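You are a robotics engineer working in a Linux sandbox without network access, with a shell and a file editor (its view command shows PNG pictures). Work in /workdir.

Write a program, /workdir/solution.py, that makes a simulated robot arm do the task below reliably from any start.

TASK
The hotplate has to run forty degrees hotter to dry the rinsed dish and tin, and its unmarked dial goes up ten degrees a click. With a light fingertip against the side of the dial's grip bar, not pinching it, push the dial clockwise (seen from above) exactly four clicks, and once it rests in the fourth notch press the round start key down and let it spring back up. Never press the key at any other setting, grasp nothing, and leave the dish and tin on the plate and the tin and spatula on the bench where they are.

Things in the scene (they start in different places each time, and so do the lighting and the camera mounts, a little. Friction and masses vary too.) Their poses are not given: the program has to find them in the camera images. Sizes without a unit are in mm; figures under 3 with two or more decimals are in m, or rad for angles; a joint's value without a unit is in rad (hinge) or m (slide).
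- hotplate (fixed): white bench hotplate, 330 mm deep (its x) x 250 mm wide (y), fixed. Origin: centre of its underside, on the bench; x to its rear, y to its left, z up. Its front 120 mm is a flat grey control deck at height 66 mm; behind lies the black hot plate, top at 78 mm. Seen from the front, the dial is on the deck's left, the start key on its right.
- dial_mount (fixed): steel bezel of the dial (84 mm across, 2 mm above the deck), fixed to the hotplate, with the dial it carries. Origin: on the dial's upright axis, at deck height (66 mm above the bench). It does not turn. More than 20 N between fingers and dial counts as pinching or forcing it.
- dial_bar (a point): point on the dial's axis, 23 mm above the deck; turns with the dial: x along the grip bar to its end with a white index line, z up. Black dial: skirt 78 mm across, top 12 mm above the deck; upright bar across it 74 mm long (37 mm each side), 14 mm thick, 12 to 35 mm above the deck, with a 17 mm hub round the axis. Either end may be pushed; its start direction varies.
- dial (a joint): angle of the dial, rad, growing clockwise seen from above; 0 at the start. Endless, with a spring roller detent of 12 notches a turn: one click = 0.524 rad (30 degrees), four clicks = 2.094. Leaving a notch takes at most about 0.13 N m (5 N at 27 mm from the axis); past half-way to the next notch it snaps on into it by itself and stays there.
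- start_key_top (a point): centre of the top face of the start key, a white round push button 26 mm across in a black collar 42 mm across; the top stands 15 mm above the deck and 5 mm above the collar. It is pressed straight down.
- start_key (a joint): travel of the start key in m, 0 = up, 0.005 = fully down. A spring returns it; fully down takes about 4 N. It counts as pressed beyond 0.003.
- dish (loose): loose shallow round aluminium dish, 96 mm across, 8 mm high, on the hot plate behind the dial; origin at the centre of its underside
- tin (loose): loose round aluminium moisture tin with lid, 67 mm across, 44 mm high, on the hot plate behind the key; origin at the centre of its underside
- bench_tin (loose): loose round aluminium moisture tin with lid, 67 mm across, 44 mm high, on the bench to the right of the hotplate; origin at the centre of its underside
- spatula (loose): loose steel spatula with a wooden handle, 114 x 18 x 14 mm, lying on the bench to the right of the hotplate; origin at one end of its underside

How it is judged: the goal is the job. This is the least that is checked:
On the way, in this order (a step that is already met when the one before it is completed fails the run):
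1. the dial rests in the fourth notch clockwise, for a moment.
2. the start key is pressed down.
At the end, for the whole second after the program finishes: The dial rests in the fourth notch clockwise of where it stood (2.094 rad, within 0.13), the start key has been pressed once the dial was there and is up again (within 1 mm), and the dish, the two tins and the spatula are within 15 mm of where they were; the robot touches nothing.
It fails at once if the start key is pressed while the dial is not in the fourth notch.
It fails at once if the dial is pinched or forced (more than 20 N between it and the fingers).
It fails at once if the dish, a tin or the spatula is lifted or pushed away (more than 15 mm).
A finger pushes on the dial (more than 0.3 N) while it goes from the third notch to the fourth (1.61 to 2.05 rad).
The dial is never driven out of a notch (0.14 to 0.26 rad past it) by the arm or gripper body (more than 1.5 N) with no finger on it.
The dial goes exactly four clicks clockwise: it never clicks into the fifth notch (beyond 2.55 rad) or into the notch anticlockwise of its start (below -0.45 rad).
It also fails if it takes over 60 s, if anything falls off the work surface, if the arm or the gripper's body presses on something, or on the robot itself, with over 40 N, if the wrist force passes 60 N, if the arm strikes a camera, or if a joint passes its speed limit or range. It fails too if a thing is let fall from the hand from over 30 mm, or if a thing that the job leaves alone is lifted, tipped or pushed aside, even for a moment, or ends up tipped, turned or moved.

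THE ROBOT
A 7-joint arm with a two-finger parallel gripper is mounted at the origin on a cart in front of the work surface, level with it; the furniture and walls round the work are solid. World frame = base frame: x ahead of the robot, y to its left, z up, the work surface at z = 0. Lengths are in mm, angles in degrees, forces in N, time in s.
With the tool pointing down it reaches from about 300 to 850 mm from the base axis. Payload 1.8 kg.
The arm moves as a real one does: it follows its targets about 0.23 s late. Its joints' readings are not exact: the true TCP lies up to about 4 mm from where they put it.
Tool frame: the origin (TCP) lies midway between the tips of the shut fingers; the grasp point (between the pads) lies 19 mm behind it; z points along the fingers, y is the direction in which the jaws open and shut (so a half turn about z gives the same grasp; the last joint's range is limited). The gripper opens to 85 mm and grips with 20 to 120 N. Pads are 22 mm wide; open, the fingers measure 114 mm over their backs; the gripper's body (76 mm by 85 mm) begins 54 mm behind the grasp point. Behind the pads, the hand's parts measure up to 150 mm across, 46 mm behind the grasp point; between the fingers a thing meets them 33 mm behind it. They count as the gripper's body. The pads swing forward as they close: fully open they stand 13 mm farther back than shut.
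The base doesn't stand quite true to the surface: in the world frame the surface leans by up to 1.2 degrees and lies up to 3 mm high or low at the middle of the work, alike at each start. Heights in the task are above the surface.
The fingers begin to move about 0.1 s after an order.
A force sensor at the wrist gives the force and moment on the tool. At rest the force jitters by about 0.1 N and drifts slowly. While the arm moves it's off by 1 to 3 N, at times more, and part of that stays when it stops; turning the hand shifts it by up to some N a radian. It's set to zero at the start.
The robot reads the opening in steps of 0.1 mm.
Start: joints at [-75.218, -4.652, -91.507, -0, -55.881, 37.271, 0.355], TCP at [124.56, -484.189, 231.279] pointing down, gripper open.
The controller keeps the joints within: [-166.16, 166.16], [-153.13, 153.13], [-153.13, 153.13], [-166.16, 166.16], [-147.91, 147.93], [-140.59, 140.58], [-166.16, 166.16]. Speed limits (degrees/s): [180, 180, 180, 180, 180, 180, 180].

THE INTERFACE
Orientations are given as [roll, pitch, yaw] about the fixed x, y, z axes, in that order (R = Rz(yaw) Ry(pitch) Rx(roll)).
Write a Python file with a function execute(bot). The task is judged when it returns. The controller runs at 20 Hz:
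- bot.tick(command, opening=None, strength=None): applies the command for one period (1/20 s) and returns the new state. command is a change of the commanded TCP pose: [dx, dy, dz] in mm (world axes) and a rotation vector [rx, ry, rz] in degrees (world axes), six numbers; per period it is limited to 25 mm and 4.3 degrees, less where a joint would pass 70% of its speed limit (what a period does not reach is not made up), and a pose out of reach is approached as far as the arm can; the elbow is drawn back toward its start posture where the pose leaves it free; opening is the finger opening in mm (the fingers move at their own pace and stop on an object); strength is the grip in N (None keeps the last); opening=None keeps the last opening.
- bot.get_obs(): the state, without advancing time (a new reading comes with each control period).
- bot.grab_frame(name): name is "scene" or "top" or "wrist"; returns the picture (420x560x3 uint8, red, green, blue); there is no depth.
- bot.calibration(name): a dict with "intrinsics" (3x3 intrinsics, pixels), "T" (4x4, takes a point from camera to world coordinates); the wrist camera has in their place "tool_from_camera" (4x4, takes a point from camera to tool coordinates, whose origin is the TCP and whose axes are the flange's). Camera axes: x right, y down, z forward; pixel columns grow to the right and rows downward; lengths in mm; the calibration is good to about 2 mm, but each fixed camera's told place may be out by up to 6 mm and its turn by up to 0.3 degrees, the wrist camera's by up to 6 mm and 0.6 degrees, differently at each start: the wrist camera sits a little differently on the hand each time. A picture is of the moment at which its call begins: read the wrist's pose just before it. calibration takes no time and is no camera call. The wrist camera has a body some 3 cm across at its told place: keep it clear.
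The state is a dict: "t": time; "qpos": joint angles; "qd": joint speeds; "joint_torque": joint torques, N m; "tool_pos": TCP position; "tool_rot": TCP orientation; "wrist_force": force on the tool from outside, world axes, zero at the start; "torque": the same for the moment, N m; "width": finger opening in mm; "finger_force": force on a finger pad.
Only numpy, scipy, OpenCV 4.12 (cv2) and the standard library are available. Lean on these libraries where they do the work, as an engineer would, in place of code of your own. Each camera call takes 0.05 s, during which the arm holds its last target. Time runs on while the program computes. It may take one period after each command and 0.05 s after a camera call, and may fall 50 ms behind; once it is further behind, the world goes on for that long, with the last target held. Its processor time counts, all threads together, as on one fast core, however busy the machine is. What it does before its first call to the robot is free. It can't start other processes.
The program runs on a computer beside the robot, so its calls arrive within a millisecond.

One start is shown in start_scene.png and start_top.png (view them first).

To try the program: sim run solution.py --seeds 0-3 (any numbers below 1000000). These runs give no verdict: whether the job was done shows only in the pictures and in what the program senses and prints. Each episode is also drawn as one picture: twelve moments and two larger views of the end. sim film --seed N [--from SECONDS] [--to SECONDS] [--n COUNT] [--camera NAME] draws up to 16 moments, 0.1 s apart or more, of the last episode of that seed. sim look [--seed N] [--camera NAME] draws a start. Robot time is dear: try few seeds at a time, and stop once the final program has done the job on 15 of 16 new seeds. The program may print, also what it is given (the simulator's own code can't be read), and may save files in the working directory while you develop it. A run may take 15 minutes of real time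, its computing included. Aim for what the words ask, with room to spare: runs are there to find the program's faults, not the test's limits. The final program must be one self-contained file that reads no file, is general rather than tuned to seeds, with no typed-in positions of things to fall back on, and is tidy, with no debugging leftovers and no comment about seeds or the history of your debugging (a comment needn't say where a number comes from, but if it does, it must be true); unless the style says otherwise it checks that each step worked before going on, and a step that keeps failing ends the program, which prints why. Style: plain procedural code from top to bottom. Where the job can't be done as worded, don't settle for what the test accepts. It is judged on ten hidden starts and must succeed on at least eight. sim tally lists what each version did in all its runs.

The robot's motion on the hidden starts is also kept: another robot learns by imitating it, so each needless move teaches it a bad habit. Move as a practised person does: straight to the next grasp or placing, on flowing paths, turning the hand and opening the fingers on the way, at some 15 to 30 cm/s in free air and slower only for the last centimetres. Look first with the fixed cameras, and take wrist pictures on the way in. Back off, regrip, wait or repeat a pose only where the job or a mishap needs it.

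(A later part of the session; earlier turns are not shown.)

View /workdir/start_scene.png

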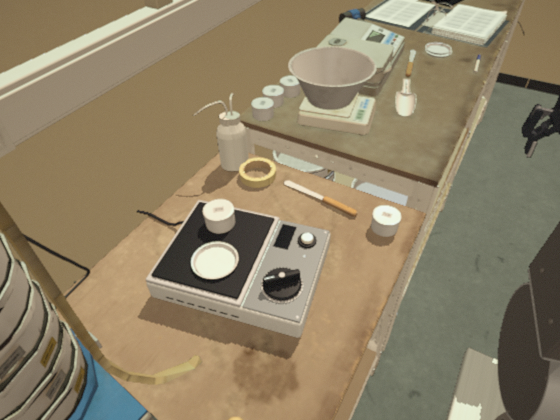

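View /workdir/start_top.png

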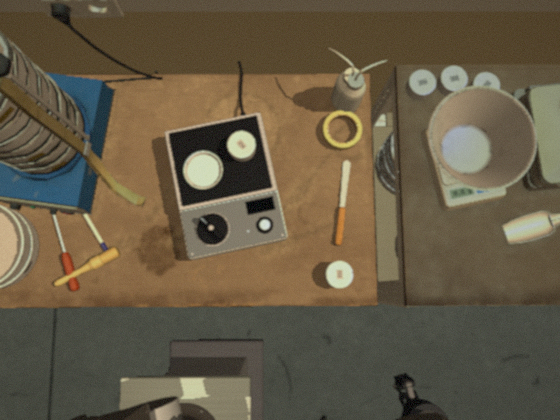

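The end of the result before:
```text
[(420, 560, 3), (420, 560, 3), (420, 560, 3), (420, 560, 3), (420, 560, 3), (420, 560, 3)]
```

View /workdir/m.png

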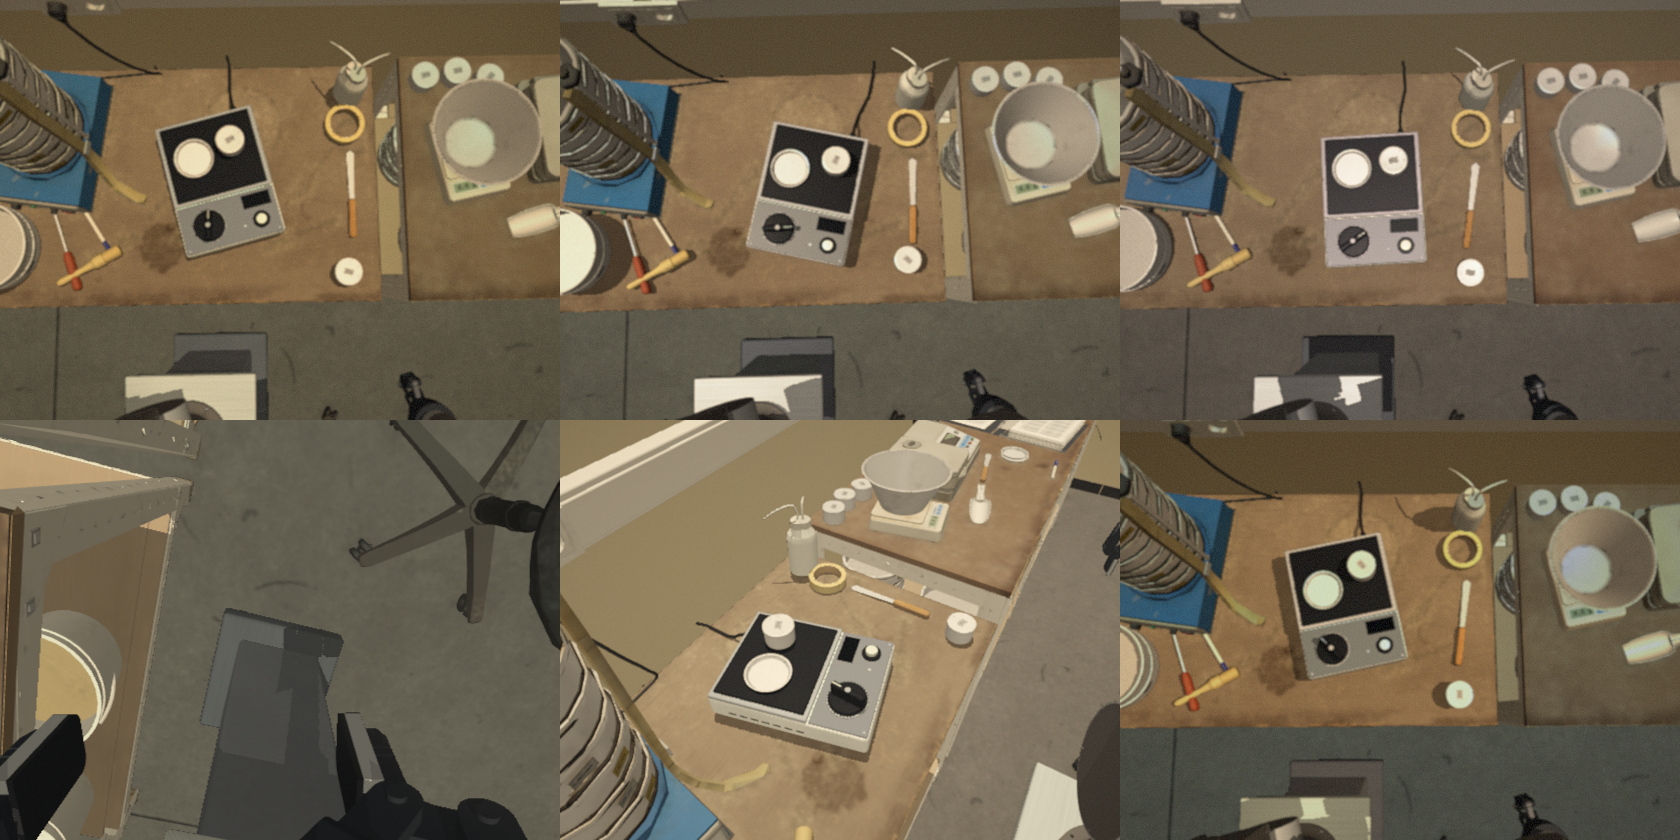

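```bash
cd /workdir; mkdir -p data; cat > probe.py <<'E'
import numpy as np, pickle, time
def execute(bot):
    d={'obs':bot.get_obs()}
    for n in ('top','scene','wrist'):
        d[n]=bot.grab_frame(n); d['c'+n]=bot.calibration(n)
    np.set_printoptions(precision=3,suppress=True)
    print(d['obs'],d['ctop'],d['cscene'],d['cwrist'])
    pickle.dump(d,open('data/p%d.pkl'%time.time_ns(),'wb'))
E
sim run probe.py --seeds 0-3; ls data
```

```text
seed 0: ran (1.45 s)
  peaks (forces smoothed over 0.04 s; joint_speed as a share of its limit): {'wrist_N': 0.81, 'joint_speed': 0.01}
  printed:
    {'t': 0.0, 'qpos': array([-75.221,  -4.332, -92.191,   0.077, -55.986,  37.254,   0.356]), 'qd': array([-0.107,  1.123, -1.922,  0.282, -0.643,  0.443,  0.003]), 'joint_torque': array([  0.028, -34.627,  36.857,  -1.769,   2.055,   0.116,   0.015]), 'tool_pos': array([ 123.531, -478.085,  222.107]), 'tool_rot': array([-179.93 ,    1.1  ,  -75.572]), 'wrist_force': array([0., 0., 0.]), 'torque': array([-0.003, -0.002, -0.004]), 'finger_force': 0.0, 'width': 85.38600000000001} {'intrinsics': array([[540.023,   0.   , 277.133],
           [  0.   , 540.023, 199.394],
           [  0.   ,   0.   ,   1.   ]]), 'T': array([[   0.003,   -0.986,    0.167,  379.831],
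           [  -1.   ,   -0.005,   -0.017, -174.129],
           [   0.018,   -0.167,   -0.986, 1374.652],
           [   0.   ,    0.   ,    0.   ,    1.   ]])} {'intrinsics': array([[422.284,   0.   , 281.991],
           [  0.   , 422.284, 211.175],
           [  0.   ,   0.   ,   1.   ]]), 'T': array([[ -0.889,  -0.32 ,   0.327, 263.315],
           [ -0.457,   0.649,  -0.609, 337.067],
           [ -0.018,  -0.691,  -0.723, 745.353],
           [  0.   ,   0.   ,   0.   ,   1.   ]])} {'intrinsics': array([[433.812,   0.   , 279.069],
           [  0.   , 433.812, 205.67 ],
           [  0.   ,   0.   ,   1.   ]]), 'tool_from_camera': array([[   0.002,   -0.953,   -0.302,   77.069],
           [   1.   ,    0.002,    0.001,   19.557],
           [  -0.   ,   -0.302,    0.953, -141.87 ],
           [   0.   ,    0.   ,    0.   ,    1.   ]])}
seed 1: ran (1.45 s)
  peaks (forces smoothed over 0.04 s; joint_speed as a share of its limit): {'wrist_N': 0.81, 'joint_speed': 0.01}
  printed:
    {'t': 0.0, 'qpos': array([-75.22 ,  -4.332, -92.191,   0.076, -55.986,  37.255,   0.355]), 'qd': array([-0.099,  1.144, -1.817,  0.329, -0.637,  0.402,  0.019]), 'joint_torque': array([  0.03 , -34.61 ,  36.865,  -1.749,   2.069,   0.122,   0.015]), 'tool_pos': array([ 123.53 , -478.081,  222.104]), 'tool_rot': array([-179.93 ,    1.101,  -75.571]), 'wrist_force': array([0., 0., 0.]), 'torque': array([ 0.004, -0.009,  0.003]), 'finger_force': 0.0, 'width': 85.38600000000001} {'intrinsics': array([[540.023,   0.   , 277.133],
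           [  0.   , 540.023, 199.394],
           [  0.   ,   0.   ,   1.   ]]), 'T': array([[  -0.019,   -0.99 ,    0.143,  379.645],
           [  -1.   ,    0.016,   -0.022, -184.888],
           [   0.019,   -0.143,   -0.99 , 1370.332],
           [   0.   ,    0.   ,    0.   ,    1.   ]])} {'intrinsics': array([[422.284,   0.   , 281.991],
           [  0.   , 422.284, 211.175],
           [  0.   ,   0.   ,   1.   ]]), 'T': array([[ -0.859,  -0.369,   0.355, 279.464],
           [ -0.512,   0.624,  -0.59 , 355.492],
           [ -0.004,  -0.689,  -0.725, 747.874],
           [  0.   ,   0.   ,   0.   ,   1.   ]])} {'intrinsics': array([[433.812,   0.   , 279.069],
           [  0.   , 433.812, 205.67 ],
           [  0.   ,   0.   ,   1.   ]]), 'tool_from_camera': array([[   0.002,   -0.953,   -0.302,   77.069],
           [   1.   ,    0.002,    0.001,   19.553],
           [  -0.   ,   -0.302,    0.953, -141.871],
           [   0.   ,    0.   ,    0.   ,    1.   ]])}
seed 2: ran (1.45 s)
  peaks (forces smoothed over 0.04 s; joint_speed as a share of its limit): {'wrist_N': 0.81, 'joint_speed': 0.01}
  printed:
    {'t': 0.0, 'qpos': array([-75.22 ,  -4.332, -92.191,   0.077, -55.986,  37.255,   0.355]), 'qd': array([-0.019,  1.165, -1.844,  0.242, -0.643,  0.374,  0.002]), 'joint_torque': array([  0.028, -34.625,  36.84 ,  -1.769,   2.059,   0.117,  -0.003]), 'tool_pos': array([ 123.533, -478.079,  222.105]), 'tool_rot': array([-179.93 ,    1.101,  -75.571]), 'wrist_force': array([0., 0., 0.]), 'torque': array([ 0.001,  0.005, -0.003]), 'finger_force': 0.0, 'width': 85.38600000000001} {'intrinsics': array([[540.023,   0.   , 277.133],
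           [  0.   , 540.023, 199.394],
           [  0.   ,   0.   ,   1.   ]]), 'T': array([[  -0.029,   -0.986,    0.163,  365.671],
           [  -1.   ,    0.027,   -0.013, -191.965],
           [   0.008,   -0.163,   -0.987, 1399.196],
           [   0.   ,    0.   ,    0.   ,    1.   ]])} {'intrinsics': array([[422.284,   0.   , 281.991],
           [  0.   , 422.284, 211.175],
           [  0.   ,   0.   ,   1.   ]]), 'T': array([[ -0.867,  -0.362,   0.341, 258.577],
           [ -0.498,   0.63 ,  -0.596, 336.9  ],
           [  0.001,  -0.687,  -0.726, 753.908],
           [  0.   ,   0.   ,   0.   ,   1.   ]])} {'intrinsics': array([[433.812,   0.   , 279.069],
           [  0.   , 433.812, 205.67 ],
           [  0.   ,   0.   ,   1.   ]]), 'tool_from_camera': array([[   0.002,   -0.953,   -0.302,   77.067],
           [   1.   ,    0.002,    0.001,   19.55 ],
           [  -0.   ,   -0.302,    0.953, -141.873],
           [   0.   ,    0.   ,    0.   ,    1.   ]])}
seed 3: ran (1.45 s)
  peaks (forces smoothed over 0.04 s; joint_speed as a share of its limit): {'wrist_N': 0.81, 'joint_speed': 0.01}
  printed:
    {'t': 0.0, 'qpos': array([-75.22 ,  -4.332, -92.191,   0.077, -55.986,  37.255,   0.355]), 'qd': array([-0.047,  1.176, -1.887,  0.255, -0.67 ,  0.327, -0.005]), 'joint_torque': array([  0.045, -34.618,  36.848,  -1.784,   2.059,   0.127,   0.019]), 'tool_pos': array([ 123.532, -478.083,  222.104]), 'tool_rot': array([-179.93 ,    1.1  ,  -75.571]), 'wrist_force': array([0., 0., 0.]), 'torque': array([-0.003, -0.004, -0.006]), 'finger_force': 0.0, 'width': 85.38600000000001} {'intrinsics': array([[540.023,   0.   , 277.133],
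           [  0.   , 540.023, 199.394],
           [  0.   ,   0.   ,   1.   ]]), 'T': array([[  -0.012,   -0.989,    0.15 ,  380.964],
           [  -1.   ,    0.011,   -0.013, -192.469],
           [   0.011,   -0.15 ,   -0.989, 1394.251],
           [   0.   ,    0.   ,    0.   ,    1.   ]])} {'intrinsics': array([[422.284,   0.   , 281.991],
           [  0.   , 422.284, 211.175],
           [  0.   ,   0.   ,   1.   ]]), 'T': array([[ -0.858,  -0.383,   0.343, 268.094],
           [ -0.513,   0.619,  -0.595, 348.641],
           [  0.016,  -0.686,  -0.727, 758.072],
           [  0.   ,   0.   ,   0.   ,   1.   ]])} {'intrinsics': array([[433.812,   0.   , 279.069],
           [  0.   , 433.812, 205.67 ],
           [  0.   ,   0.   ,   1.   ]]), 'tool_from_camera': array([[   0.002,   -0.953,   -0.302,   77.069],
           [   1.   ,    0.002,    0.001,   19.555],
           [  -0.   ,   -0.302,    0.953, -141.87 ],
           [   0.   ,    0.   ,    0.   ,    1.   ]])}
4 run
p1799214055707336288.pkl
p1799214055814213500.pkl
p1799214055990268223.pkl
p1799214057588195445.pkl
```

```bash
cd /workdir; cat > v.py <<'E'
import cv2,numpy as np,pickle,glob
def rect(im,K,T,z,cx,cy,half,s):
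    n=int(2*half/s)
    A=np.array([[0,-s,cx+half],[-s,0,cy+half],[0,0,z],[0,0,1]])
    H=K@np.linalg.inv(T)[:3]@A
    return cv2.warpPerspective(im,H,(n,n),flags=cv2.INTER_CUBIC|cv2.WARP_INVERSE_MAP)
rows=[[],[],[]]
for f in sorted(glob.glob('data/p*.pkl')):
    d=pickle.load(open(f,'rb'))
    for r,n in zip(rows,('top','scene')):
        r.append(rect(d[n],d['c'+n]['intrinsics'],d['c'+n]['T'],85,540,-90,200,400/480))
    rows[2].append(cv2.resize(d['wrist'],(480,360)))
cv2.imwrite('m.png',np.vstack([np.hstack(r) for r in rows])[...,::-1])
E
python3 v.py
```

View /workdir/m.png

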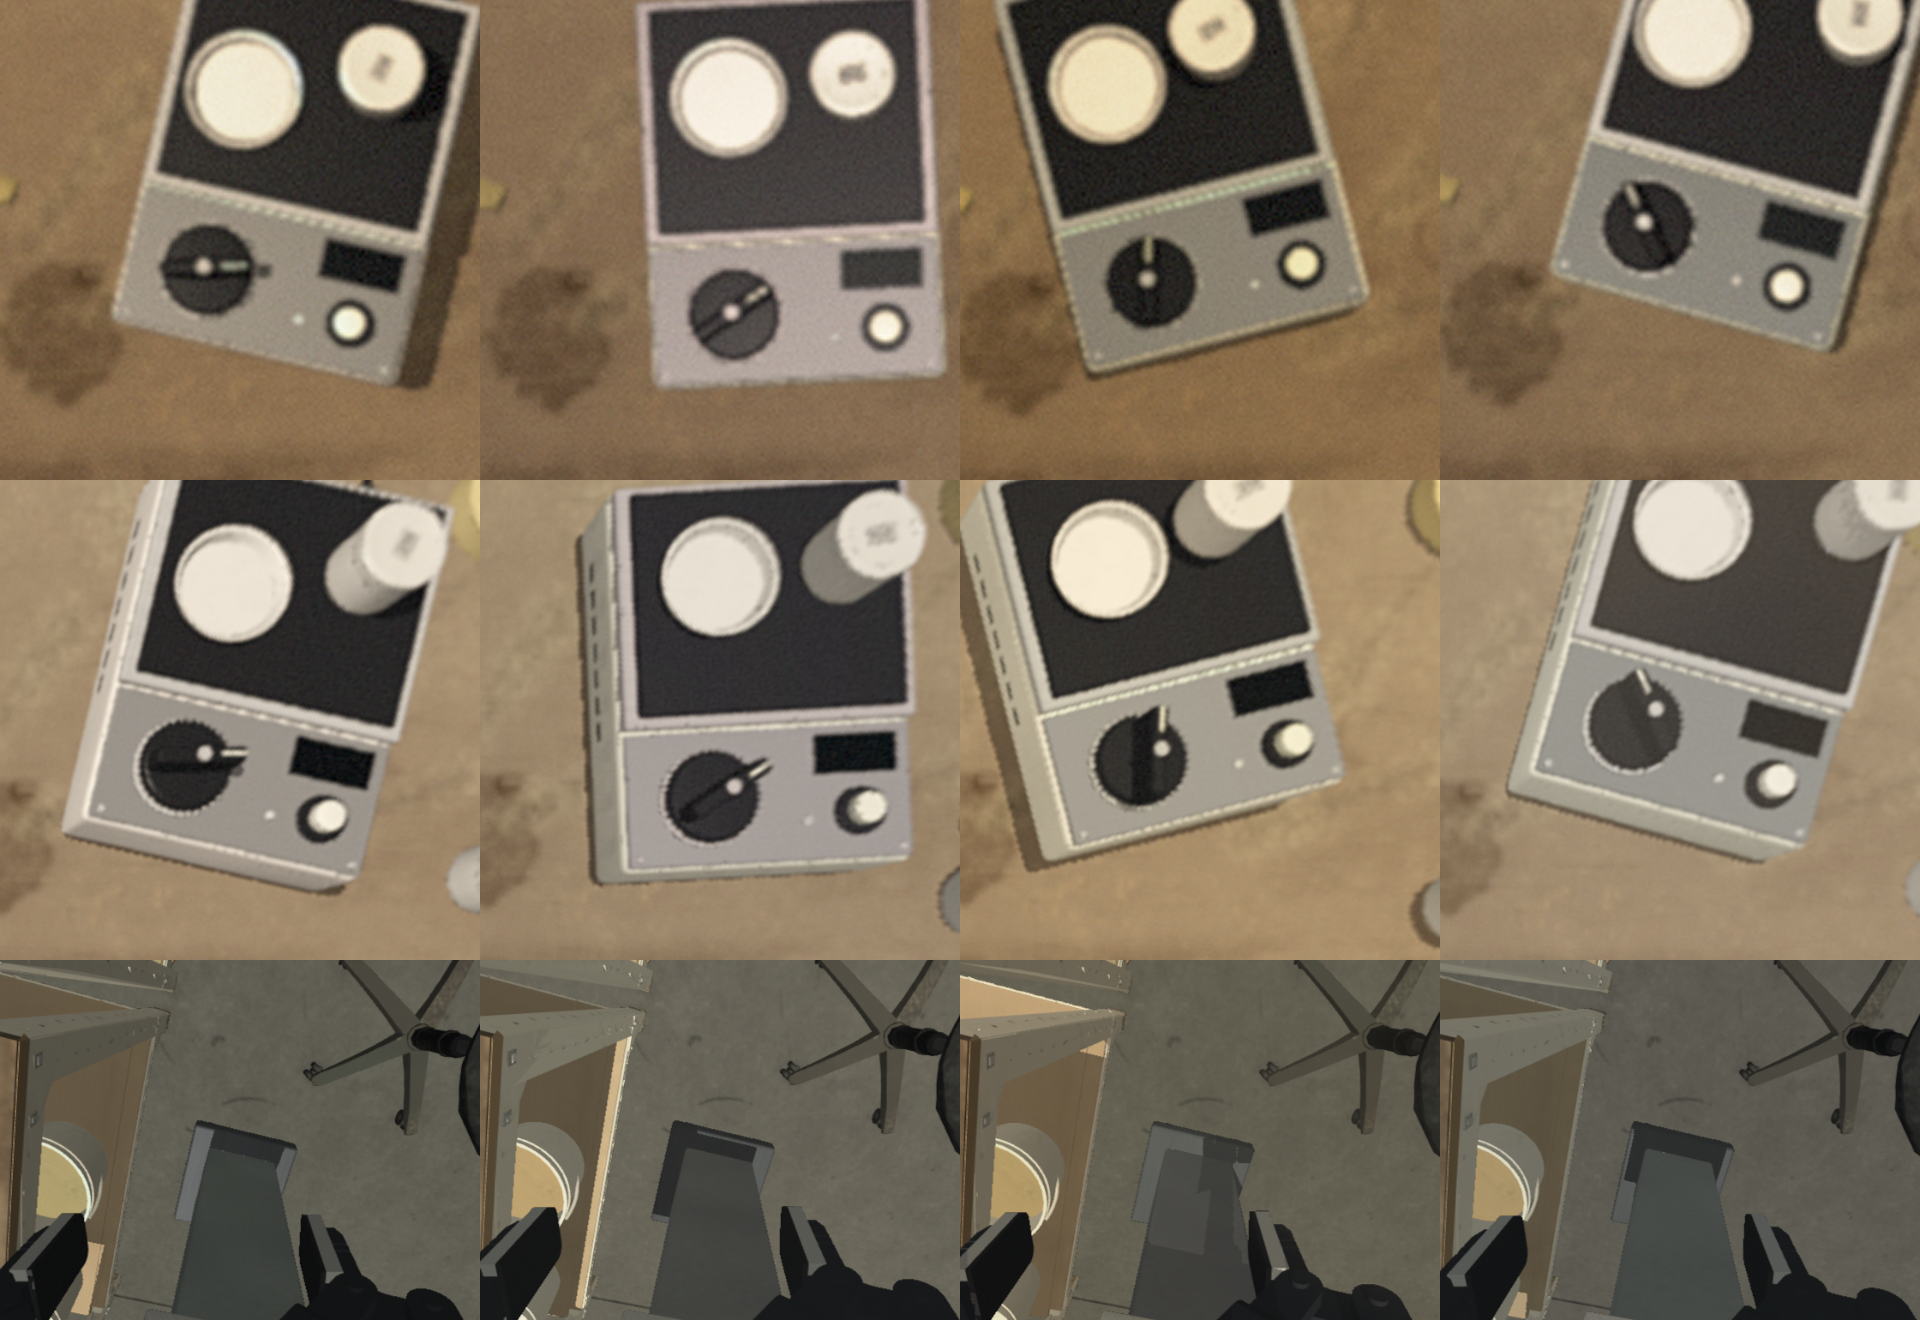

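```bash
cd /workdir; cat > coarse.py <<'E'
import cv2, numpy as np
from scipy.spatial.transform import Rotation as Rot
DECK=66.
def project(K,T,P):
    q=(np.asarray(P)-T[:3,3])@T[:3,:3]@K.T
    return q[...,:2]/q[...,2:]
def on_plane(K,T,uv,z):
    r=T[:3,:3]@np.linalg.solve(K,[uv[0],uv[1],1.]); return T[:3,3]+r*(z-T[2,3])/r[2]
def plan_view(g,K,T,corner,z,step,shape):
    A=np.array([[0,step,corner[0]],[step,0,corner[1]],[0,0,z],[0,0,1.]])
    return cv2.warpPerspective(g,K@np.linalg.inv(T)[:3]@A,shape[::-1],flags=cv2.INTER_LINEAR|cv2.WARP_INVERSE_MAP)
def ringt(bands,step):
    n=int(bands[-1][0]/step); r=np.hypot(*np.mgrid[-n:n+1,-n:n+1])*step
    t=np.full(r.shape,bands[-1][1],np.float32)
    for rad,v in bands[::-1]: t[r<=rad]=v
    return cv2.GaussianBlur(t,(0,0),0.8)
def score(view,t):
    n=len(t)//2
    return np.pad(cv2.matchTemplate(view,t,cv2.TM_CCOEFF_NORMED),n)
def sample(g,uv):
    uv=uv.astype(np.float32); s=uv.shape[:-1]; uv=uv.reshape(-1,s[-1],2)
    return cv2.remap(g,uv[...,0],uv[...,1],cv2.INTER_LINEAR).reshape(s)
def coarse(im,K,T):
    g=cv2.cvtColor(im,cv2.COLOR_RGB2GRAY).astype(np.float32)
    corner=np.array([280.,-500]);step=2.
    v=plan_view(g,K,T,corner,DECK+12,step,(300,500))
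    sd=score(v,ringt([(6,.6),(39,0.),(48,1.)],step))
    sk=score(v,ringt([(13,1.),(21,0.),(26,.5)],step))
    i=np.unravel_index(sd.argmax(),sd.shape); j=np.unravel_index(sk.argmax(),sk.shape)
    dial=np.r_[corner+step*np.array(i),DECK+12]; key=np.r_[corner+step*np.array(j),DECK+12]
    a=sd.copy();cv2.circle(a,i[::-1],15,0,-1);b=sk.copy();cv2.circle(b,j[::-1],15,0,-1)
    ang=np.radians(np.arange(0,360,2.)); u=np.stack([np.cos(ang),np.sin(ang),0*ang],-1); w=np.stack([-np.sin(ang),np.cos(ang),0*ang],-1)
    r=np.arange(14,34,2.)
    P=dial+[0,0,23]+u[:,None]*r[:,None]
    f=lambda o: sample(g,project(K,T,P+o*w[:,None])).mean(1)
    ridge=f(0)-np.maximum(f(5),f(-5))
    print(dial,key,np.round([sd.max(),a.max(),sk.max(),b.max()],2),np.degrees(ang[ridge.argmax()]),ridge.max(),np.linalg.norm(dial-key))
    return dial,key,np.degrees(ang[ridge.argmax()])
E
python3 -c "
from coarse import *
import pickle,glob
for f in sorted(glob.glob('data/p*.pkl')):
    d=pickle.load(open(f,'rb'))
    coarse(d['top'],d['ctop']['intrinsics'],d['ctop']['T'])
"
cat coarse.py > probe.py; cat >> probe.py <<'E'
import pickle,time
def execute(bot):
    log=[];pics=[]
    c=bot.calibration('top'); top=bot.grab_frame('top')
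    dial,key,phi=coarse(top,c['intrinsics'],c['T'])
    o=bot.get_obs()
    st={'p':o['tool_pos'].copy(),'R':Rot.from_euler('xyz',o['tool_rot'],degrees=True)}
    def go(f,T,every):
        n=int(T*20)
        for i in range(1,n+1):
            s=i/n; s=s*s*(3-2*s)
            p,R=f(s)
            o=bot.tick(np.r_[p-st['p'],(R*st['R'].inv()).as_rotvec(degrees=True)],opening=0)
            st['p'],st['R']=p,R
            log.append((p,R.as_euler('xyz',degrees=True),o))
            if i%every==0:
                o=bot.get_obs(); pics.append((o,bot.grab_frame('wrist')))
    y0=(phi-90+40)%180-40
    def pose(y,h):
        a=np.radians(y); u=np.array([-np.sin(a),np.cos(a),0]); x=np.array([np.cos(a),np.sin(a),0])
        return np.r_[dial[:2],DECK+h]+26*u-26*x, Rot.from_euler('xyz',[180,0,y],degrees=True)
    p0=st['p'].copy(); ys=o['tool_rot'][2]; p1=pose(y0,100)[0]
    go(lambda s:(p0+(p1-p0)*s,Rot.from_euler('xyz',[180,o['tool_rot'][1]*(1-s),ys+(y0-ys)*s],degrees=True)),4,8)
    go(lambda s:pose(y0,100-35*s),1,5)
    go(lambda s:pose(y0,65),.7,14)
    go(lambda s:pose(y0-120*s,65),2.5,7)
    p2,R2=pose(y0-120,65); p3=np.r_[key[:2],DECK+65]
    go(lambda s:(p2+(p3-p2)*s,R2),1.2,6)
    go(lambda s:(p3,R2),.7,14)
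    pickle.dump(dict(log=log,pics=pics,cw=bot.calibration('wrist'),dial=dial,key=key,phi=phi),open('data/q%d.pkl'%time.time_ns(),'wb'))
E
sim run probe.py --seeds 0-2
```

```text
[516. -62.  78.] [ 472. -180.   78.] [0.93 0.64 0.96 0.66] 272.0 61.47764 125.93649193144932
[ 480. -100.   78.] [ 468. -228.   78.] [0.95 0.64 0.98 0.54] 304.0 67.05146 128.56126943990557
[506. -48.  78.] [ 522. -174.   78.] [0.94 0.65 0.97 0.5 ] 0.0 67.55469 127.01181047445942
[554. -62.  78.] [ 502. -178.   78.] [0.9  0.64 0.97 0.57] 28.0 64.74034 127.12198865656563
seed 0: ran (12.8 s)
  peaks (forces smoothed over 0.04 s; joint_speed as a share of its limit): {'wrist_N': 0.86, 'joint_speed': 0.41}
  printed:
    [554. -62.  78.] [ 502. -178.   78.] [0.9  0.64 0.97 0.57] 28.0 64.74034 127.12198865656563
seed 1: ran (12.8 s)
  peaks (forces smoothed over 0.04 s; joint_speed as a share of its limit): {'wrist_N': 0.83, 'joint_speed': 0.42}
  printed:
    [506. -48.  78.] [ 522. -174.   78.] [0.94 0.65 0.97 0.5 ] 0.0 67.55469 127.01181047445942
seed 2: ran (12.8 s)
  peaks (forces smoothed over 0.04 s; joint_speed as a share of its limit): {'wrist_N': 0.96, 'joint_speed': 0.38}
  printed:
    [516. -62.  78.] [ 472. -180.   78.] [0.93 0.64 0.96 0.66] 272.0 61.47764 125.93649193144932
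seed 0 drawn, picture: /workdir/pics/film_7_0.png
seed 1 drawn, picture: /workdir/pics/film_7_1.png
seed 2 drawn, picture: /workdir/pics/film_7_2.png
3 run
```

```bash
cd /workdir; cat > v.py <<'E'
import cv2,numpy as np,pickle,glob
np.set_printoptions(precision=1,suppress=True,linewidth=200)
fs=sorted(glob.glob('data/q*.pkl'))
d=pickle.load(open(fs[0],'rb'))
for p,r,o in d['log'][:8]+d['log'][8::5]: print('%.2f'%o['t'],p,o['tool_pos']-p,r,o['tool_rot'],o['wrist_force'],o['width'],o['qpos'][6].round())
P=d['pics'];print(len(P))
ims=[P[i][1] for i in (3,5,7,8,9,11,14,16,18,21,23,26)]
cv2.imwrite('m.png',np.vstack([np.hstack(ims[i:i+3]) for i in (0,3,6,9)])[...,::-1])
E
python3 v.py
```

View /workdir/m.png

View /workdir/pics/film_7_1.png

```text
0.10 [ 123.6 -477.2  221.2] [-0.1 -0.8  0.8] [180.    1.2 -75.5] [-179.9    1.1  -75.6] [-0.2 -0.   0. ] 85.38600000000001 0.0
0.15 [ 124.2 -476.6  221.1] [-0.6 -1.9  1.5] [180.    1.2 -75.2] [-179.9    1.   -75.6] [ 0.  -0.2  0.4] 85.38600000000001 0.0
0.20 [ 125.2 -475.8  221. ] [-1.6 -2.1  0.9] [180.    1.2 -74.8] [-179.9    1.1  -75.6] [-0.6  0.6 -0.3] 79.80000000000001 0.0
0.25 [ 126.5 -474.6  220.8] [-3.  -3.   0.6] [180.    1.2 -74.2] [-179.9    1.2  -75.6] [-0.3  0.2 -0.9] 73.188 0.0
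0.30 [ 128.1 -473.1  220.6] [-4.5 -5.   1.5] [180.    1.2 -73.4] [-179.9    1.1  -75.4] [-0.7 -0.4  0. ] 66.234 0.0
0.35 [ 130.2 -471.3  220.3] [-5.8 -6.7  2.6] [180.    1.2 -72.5] [-179.9    1.   -75.1] [-0.4  0.8  0.2] 59.052 -0.0
0.40 [ 132.5 -469.1  220. ] [-6.9 -8.5  4. ] [180.    1.2 -71.4] [-179.9    0.9  -74.7] [-0.8  0.2 -0.1] 51.642 -0.0
0.45 [ 135.2 -466.7  219.7] [ -8.1 -11.2   6.1] [180.    1.2 -70.1] [-179.9    0.6  -74.1] [-0.2  0.3  0.1] 44.004000000000005 -1.0
0.55 [ 138.2 -464.   219.3] [ -6.7 -14.7  10.6] [180.    1.2 -68.8] [180.   -0.  -72.5] [-0.5  0.3 -1.2] 28.272000000000002 -2.0
0.80 [ 157.5 -446.5  216.7] [-14.6 -22.3  13.3] [180.    1.1 -59.9] [179.9  -0.2 -67.3] [-1.6  0.4 -1. ] 0.0 -5.0
1.10 [ 183.2 -423.2  213.3] [-18.2 -25.8  14.1] [180.    1.1 -48. ] [179.9  -0.3 -57.1] [-2.4 -0.2 -0.6] 0.0 -12.0
1.35 [ 214.1 -395.2  209.3] [-25.2 -32.3  15.1] [180.    1.  -33.8] [179.8  -0.3 -46. ] [-3.8  0.7 -1.9] 0.0 -20.0
1.65 [ 248.9 -363.7  204.7] [-27.9 -34.8  15.6] [180.    0.9 -17.7] [179.7  -0.4 -31. ] [-4.4 -0.1  0.7] 0.0 -30.0
1.95 [ 286.5 -329.7  199.8] [-26.6 -33.8  15.5] [180.    0.8  -0.4] [179.6  -0.4 -13.1] [-4.2 -1.8 -1. ] 0.0 -41.0
2.20 [ 325.5 -294.4  194.6] [-33.3 -40.1  16.4] [180.    0.6  17.6] [179.6  -0.4   2.1] [-8.2 -4.  -0.1] 0.0 -51.0
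2.50 [ 364.7 -258.8  189.5] [-32.9 -37.   18. ] [180.    0.5  35.7] [179.6  -0.4  21.1] [-8.  -5.6 -0.7] 0.0 -63.0
2.80 [ 403.  -224.2  184.4] [-29.4 -30.8  13.3] [180.    0.4  53.3] [-179.9   -0.4   41.1] [-5.2 -7.  -1.8] 0.0 -75.0
3.05 [ 439.  -191.5  179.7] [-33.2 -35.9  14. ] [180.    0.3  70. ] [179.9  -0.5  55.7] [ -6.6 -10.1   0.9] 0.0 -85.0
3.35 [ 471.7 -162.   175.4] [-27.9 -30.8  12.8] [180.    0.2  85. ] [-179.9   -0.7   73.3] [ -5.9 -11.9  -0.2] 0.0 -97.0
3.60 [ 499.6 -136.7  171.7] [-27.2 -30.5  12.9] [180.    0.1  97.9] [-179.9   -0.8   86.5] [ -4.9 -10.8  -1.8] 0.0 -106.0
3.90 [ 521.6 -116.7  168.8] [-21.2 -24.8  11.8] [180.    0.1 108. ] [-179.8   -0.9   99.5] [ -2.5 -12.   -1.5] 0.0 -116.0
4.20 [ 536.5 -103.3  166.9] [-13.3 -17.7  10.4] [180.    0.  114.9] [-179.8   -1.   109.9] [ -0.9 -12.1   0.2] 0.0 -123.0
4.45 [543.1 -97.3 166. ] [ -6.7 -12.9  10.4] [-180.     0.   117.9] [-179.9   -1.1  115.1] [ -0.6 -11.1  -1. ] 0.0 -127.0
4.75 [543.2 -97.2 162.4] [ 0.1 -7.7 13.4] [-180.    0.  118.] [180.   -1.2 117.7] [ -1.  -12.1  -0.1] 0.0 -129.0
5.05 [543.2 -97.2 151.1] [ 3.  -7.5 22. ] [-180.    0.  118.] [179.8  -1.1 118. ] [ -0.8 -11.8  -0.1] 0.0 -129.0
5.35 [543.2 -97.2 138.6] [ 1.5 -7.1 20.5] [-180.    0.  118.] [179.9  -1.2 118. ] [ -0.7 -11.4   0.2] 0.0 -129.0
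5.65 [543.2 -97.2 131.3] [ 1.2 -6.8 15.7] [-180.    0.  118.] [179.9  -1.2 118. ] [ -1.2 -11.6  -0.1] 0.0 -129.0
5.95 [543.2 -97.2 131. ] [ 1.2 -6.8 10.7] [-180.    0.  118.] [179.9  -1.2 118. ] [ -0.5 -11.7  -0.4] 0.0 -129.0
6.20 [543.2 -97.2 131. ] [ 1.2 -6.8 10.3] [-180.    0.  118.] [179.9  -1.2 118. ] [ -0.7 -11.5  -0.4] 0.0 -129.0
6.45 [543.2 -97.2 131. ] [ 1.2 -6.8 10.1] [-180.    0.  118.] [179.9  -1.2 118. ] [ -0.8 -11.5  -0.5] 0.0 -129.0
6.75 [541.2 -96.5 131. ] [ 3.1 -7.4  9.7] [180.    0.  114.6] [179.9  -1.2 117.6] [ -0.8 -11.6  -0.1] 0.0 -129.0
7.05 [535.9 -94.  131. ] [ 5.7 -9.4  7.4] [180.    0.  105.5] [-180.    -1.2  112.5] [ -1.3 -12.2   0.1] 0.0 -124.0
7.35 [529.  -88.9 131. ] [  7.1 -11.    7.7] [-180.     0.    92.1] [179.9  -1.2 101.3] [ -1.9 -11.6   0.3] 0.0 -113.0
7.60 [522.4 -80.8 131. ] [  8.1 -14.3   7.9] [-180.     0.    75.8] [179.9  -1.2  89.5] [ -3.6 -10.9  -1. ] 0.0 -100.0
7.90 [518.2 -70.3 131. ] [  6.1 -15.8   8.2] [180.   0.  58.] [179.9  -1.2  72.3] [-5.1 -9.2  0.4] 0.0 -82.0
8.20 [517.4 -58.9 131. ] [  3.4 -14.1   8.3] [180.    0.   40.2] [179.9  -1.4  53.3] [-7.3 -7.9 -0.1] 0.0 -62.0
8.45 [519.7 -48.8 131. ] [  1.  -13.9   8.3] [180.    0.   23.9] [-179.9   -1.4   38.1] [-8.  -7.3  0. ] 0.0 -46.0
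8.75 [523.7 -41.2 131. ] [ -1.6 -11.3   8.3] [180.    0.   10.5] [-179.8   -1.3   21.8] [-6.  -5.1 -0.1] 0.0 -28.0
9.05 [527.4 -36.6 131. ] [-5.2 -7.9  6.7] [180.    0.    1.4] [-179.7   -1.     8.5] [-7.9 -4.7 -0.4] 0.0 -13.0
9.35 [528.9 -35.1 131. ] [-2.7 -5.5  6.8] [180.   0.  -2.] [-179.8   -1.1    0.4] [-6.  -3.2 -0.6] 0.0 -5.0
9.60 [525.9 -51.1 131. ] [2.9 9.4 8.9] [180.   0.  -2.] [-180.    -1.2   -1.4] [-6.  -2.8  0.3] 0.0 -3.0
9.90 [518.8 -88.9 131. ] [ 7.8 23.9  9.2] [180.   0.  -2.] [179.9  -1.2  -1.9] [-7.1 -1.9 -0.7] 0.0 -5.0
10.20 [ 510.5 -132.8  131. ] [ 9.6 24.9 11.3] [180.   0.  -2.] [179.8  -1.4  -2. ] [-6.8 -1.6 -1. ] 0.0 -9.0
10.50 [ 504.  -167.4  131. ] [ 4.6 15.9 10.8] [180.   0.  -2.] [179.7  -1.3  -2.1] [-6.2 -4.   0.8] 0.0 -14.0
10.80 [ 502. -178.  131.] [ 1.1 -0.1  9.6] [180.   0.  -2.] [179.9  -1.1  -2.1] [-7.  -4.2 -0.2] 0.0 -17.0
11.05 [ 502. -178.  131.] [ 1.  -5.7 10. ] [180.   0.  -2.] [179.9  -1.2  -2. ] [-6.  -2.9 -0.5] 0.0 -18.0
11.30 [ 502. -178.  131.] [ 1.1 -6.5 10.1] [180.   0.  -2.] [179.9  -1.2  -2. ] [-6.7 -3.1 -0.5] 0.0 -18.0
27
```

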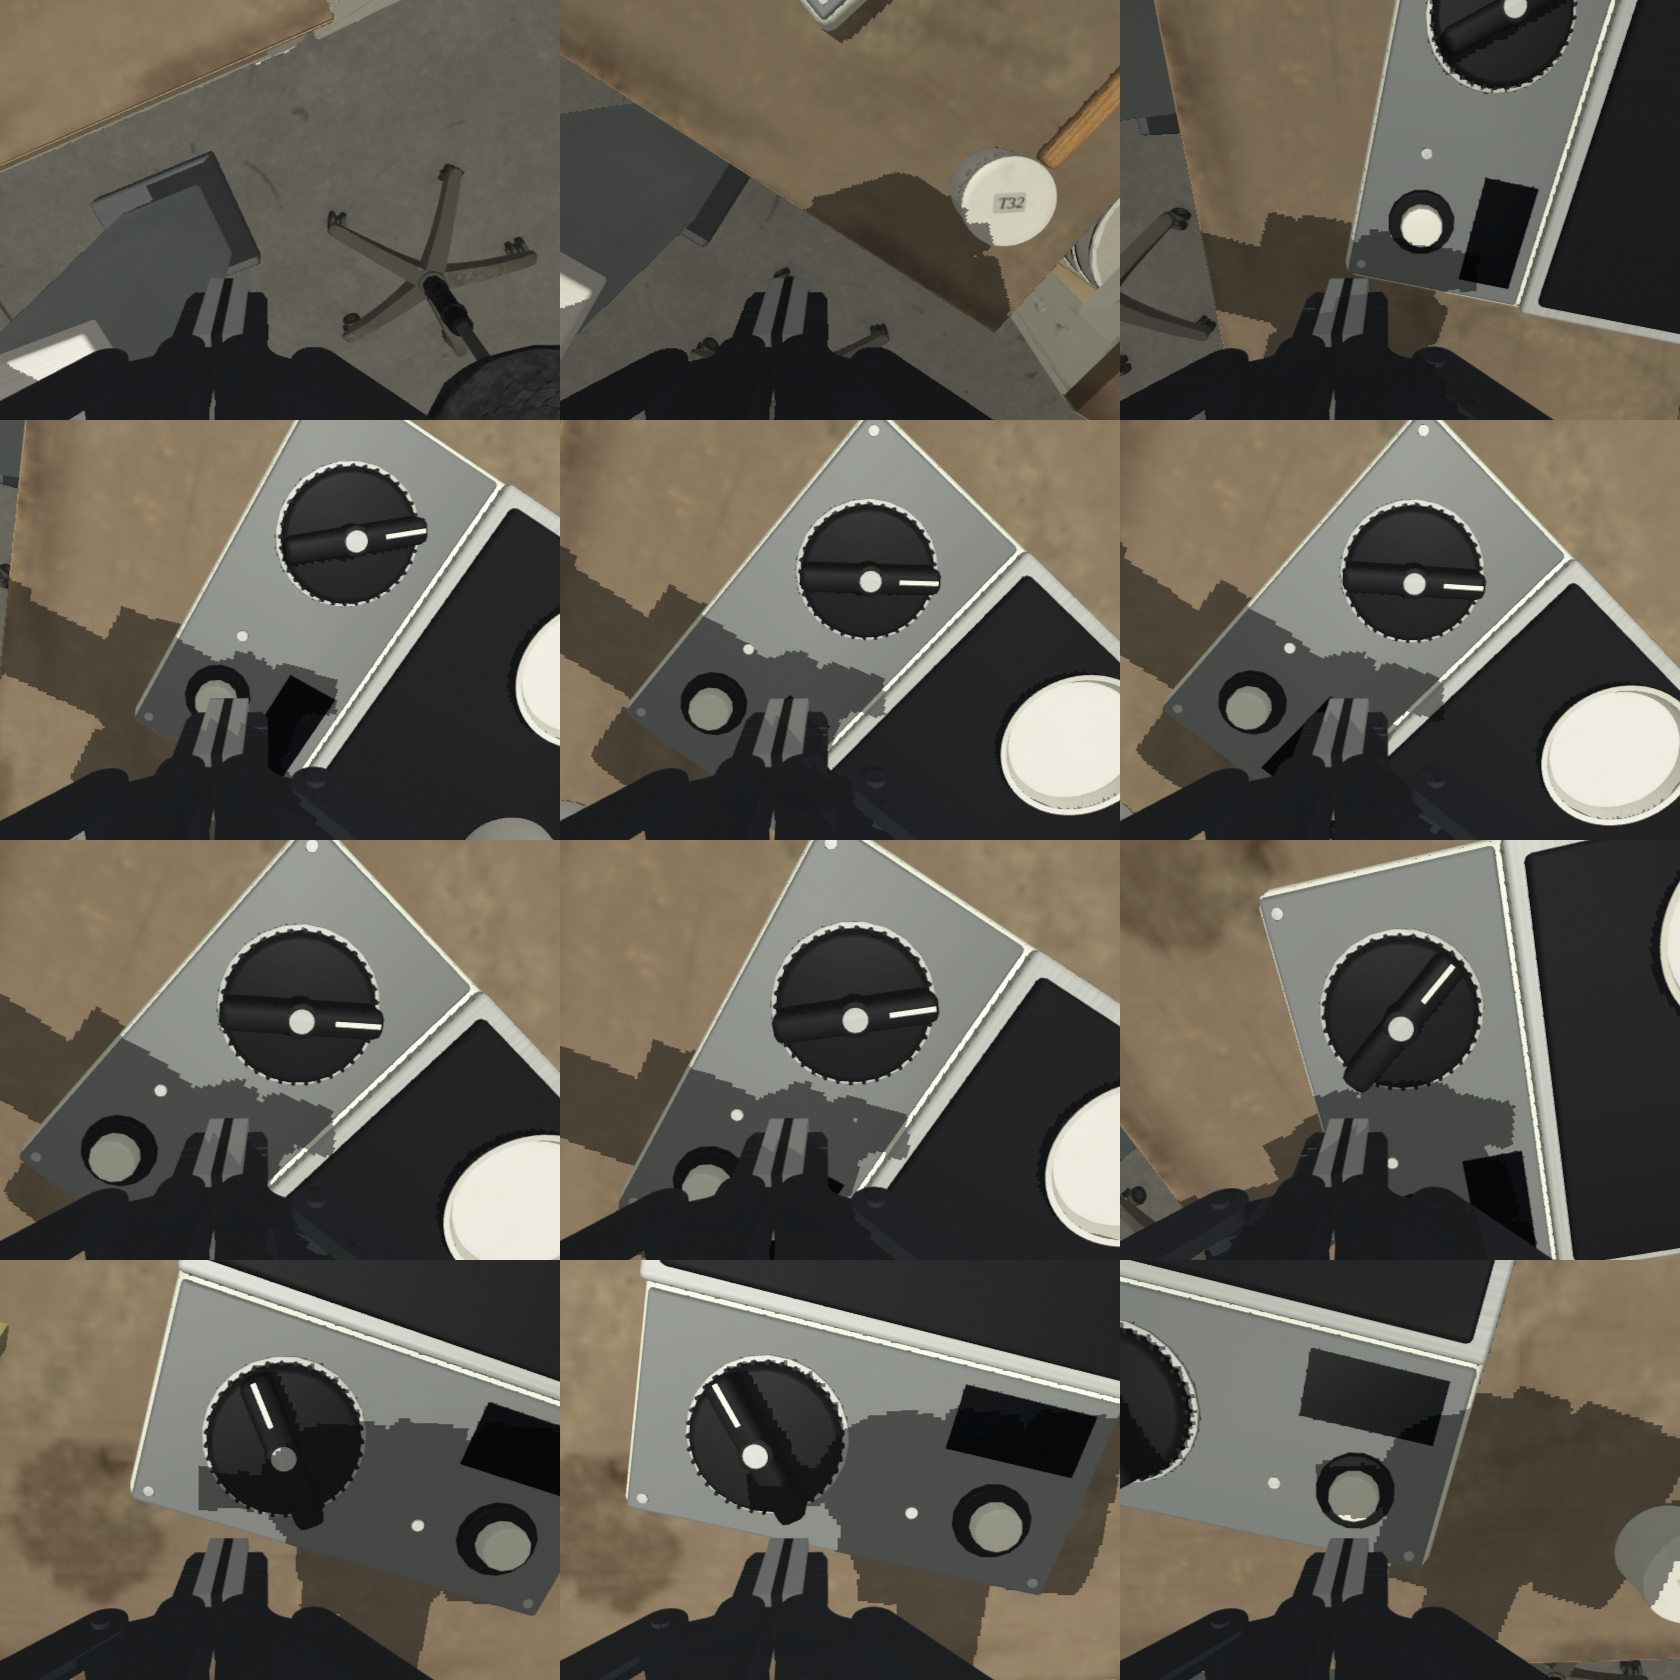

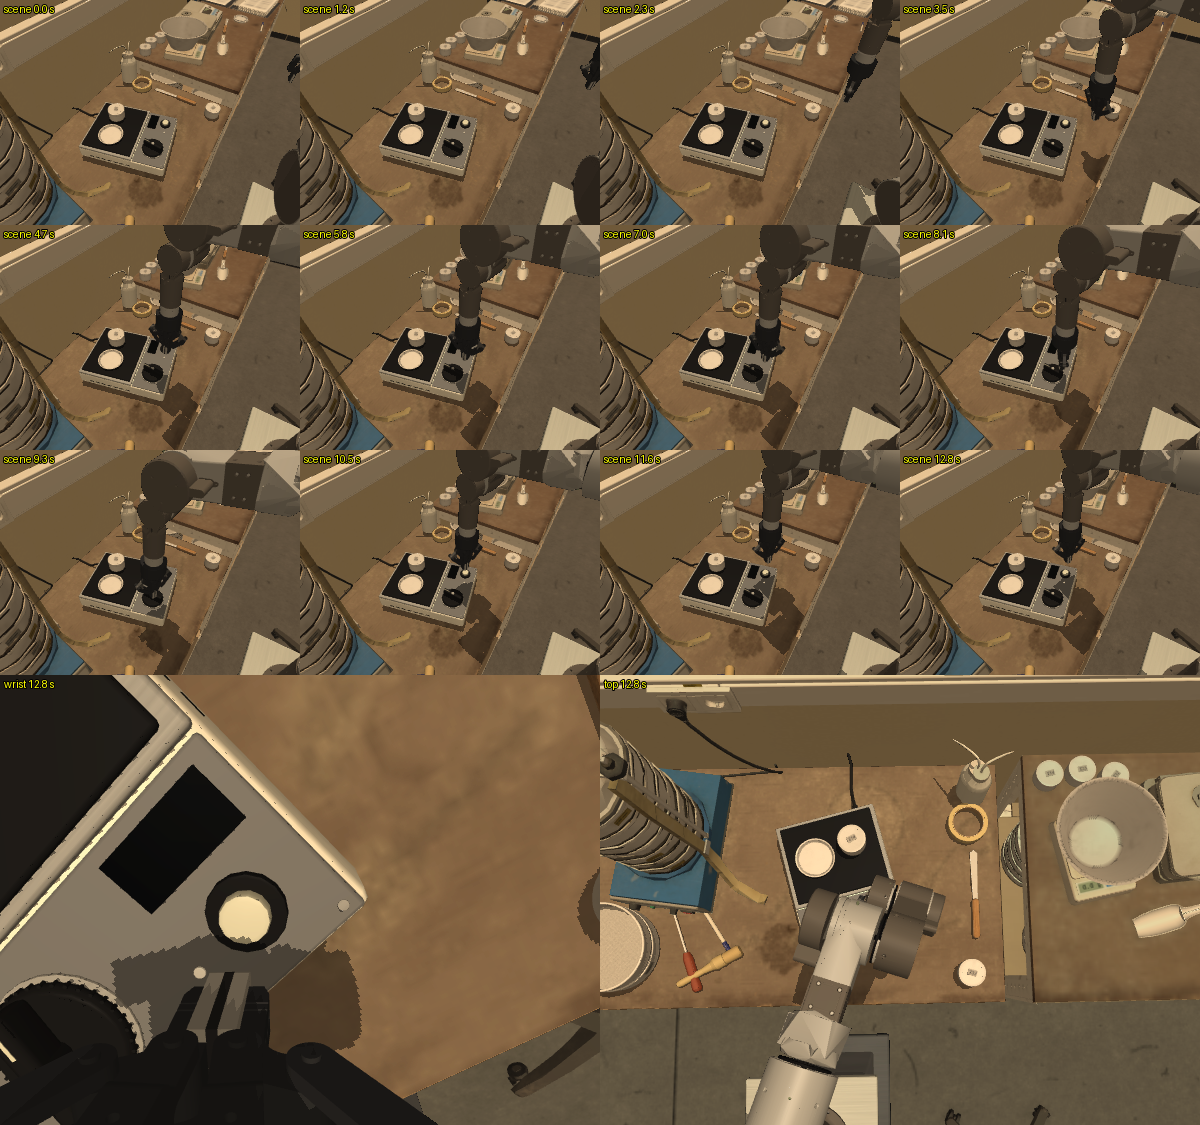

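```bash
cd /workdir; cat > b.py <<'E'
from coarse import *
import pickle,glob
from scipy.optimize import least_squares
np.set_printoptions(precision=2,suppress=True,linewidth=200)
def toolT(o):
    T=np.eye(4);T[:3,:3]=Rot.from_euler('xyz',o['tool_rot'],degrees=True).as_matrix();T[:3,3]=o['tool_pos'];return T
def find(g,K,T,P,bands,step=.5,reach=20):
    half=reach+bands[-1][0]; n=int(2*half/step)
    c=P[:2]-half; v=plan_view(g,K,T,c,P[2],step,(n,n)); s=score(v,ringt(bands,step))
    i=np.unravel_index(s.argmax(),s.shape)
    return np.r_[c+step*np.array(i),P[2]],s.max()
crops=[]
for f in sorted(glob.glob('data/q*.pkl')):
    d=pickle.load(open(f,'rb'));K=d['cw']['intrinsics'];C=d['cw']['tool_from_camera']
    ob=[]
    for o,im in d['pics'][7:]:
        g=np.log(cv2.cvtColor(im,cv2.COLOR_RGB2GRAY).astype(np.float32)+5);T=toolT(o)@C
        for k,(P,b) in enumerate([(np.r_[d['dial'][:2],101.5],[(5.5,1),(9,0)]),(np.r_[d['key'][:2],81],[(13,1),(16,0)])]):
            Q,s=find(g,K,T,P,b,.25)
            if s>.85: ob.append((k,toolT(o),project(K,T,Q)))
            #print(k,Q,round(s,2))
    def res(x,rot=True):
        C2=C.copy();C2[:3,3]+=[x[6],x[7],0];C2[:3,:3]=C[:3,:3]@Rot.from_rotvec(x[8:11],degrees=True).as_matrix()
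        return np.r_[np.concatenate([project(K,T@C2,x[3*k:3*k+3])-uv for k,T,uv in ob]),x[8:11]/.4]
    r=least_squares(res,np.r_[d['dial'][:2],101,d['key'][:2],81,0,0,0,0,0],loss='soft_l1')
    x=r.x;print(len(ob),d['dial'],d['key'],x,'rms',r.fun.std())
    C2=C.copy();C2[:3,3]+=[x[6],x[7],0];C2[:3,:3]=C[:3,:3]@Rot.from_rotvec(x[8:11],degrees=True).as_matrix()
    print(' tip px',project(K,C2,[11,0,0]),project(K,C,[11,0,0]))
    crops.append(np.vstack([cv2.resize(np.clip(255*(d['pics'][j][1][250:370,165:285]/255.)**.6,0,255).astype(np.uint8),None,fx=5,fy=5,interpolation=cv2.INTER_NEAREST) for j in (5,13)]))
cv2.imwrite('m.png',np.hstack(crops)[...,::-1])
E
python3 b.py
```

View /workdir/m.png

```text
24 [554. -62.  78.] [ 502. -178.   78.] [ 553.32  -60.28   97.84  503.35 -179.34   72.78    4.08   -1.66    0.06    0.06    0.24] rms 5.087521722197265
 tip px [228.75 272.75] [223.91 261.71]
24 [506. -48.  78.] [ 522. -174.   78.] [ 514.75  -52.82   96.1   530.76 -181.46   73.96    3.1     4.81    0.16   -0.24    0.29] rms 5.82063234202363
 tip px [213.  271.1] [223.93 261.71]
20 [516. -62.  78.] [ 472. -180.   78.] [ 515.93  -61.35   94.76  470.77 -181.49   76.65   12.45   -1.52   -1.99    0.02    0.21] rms 3.7662650851823076
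 tip px [229.79 277.34] [223.94 261.7 ]
```

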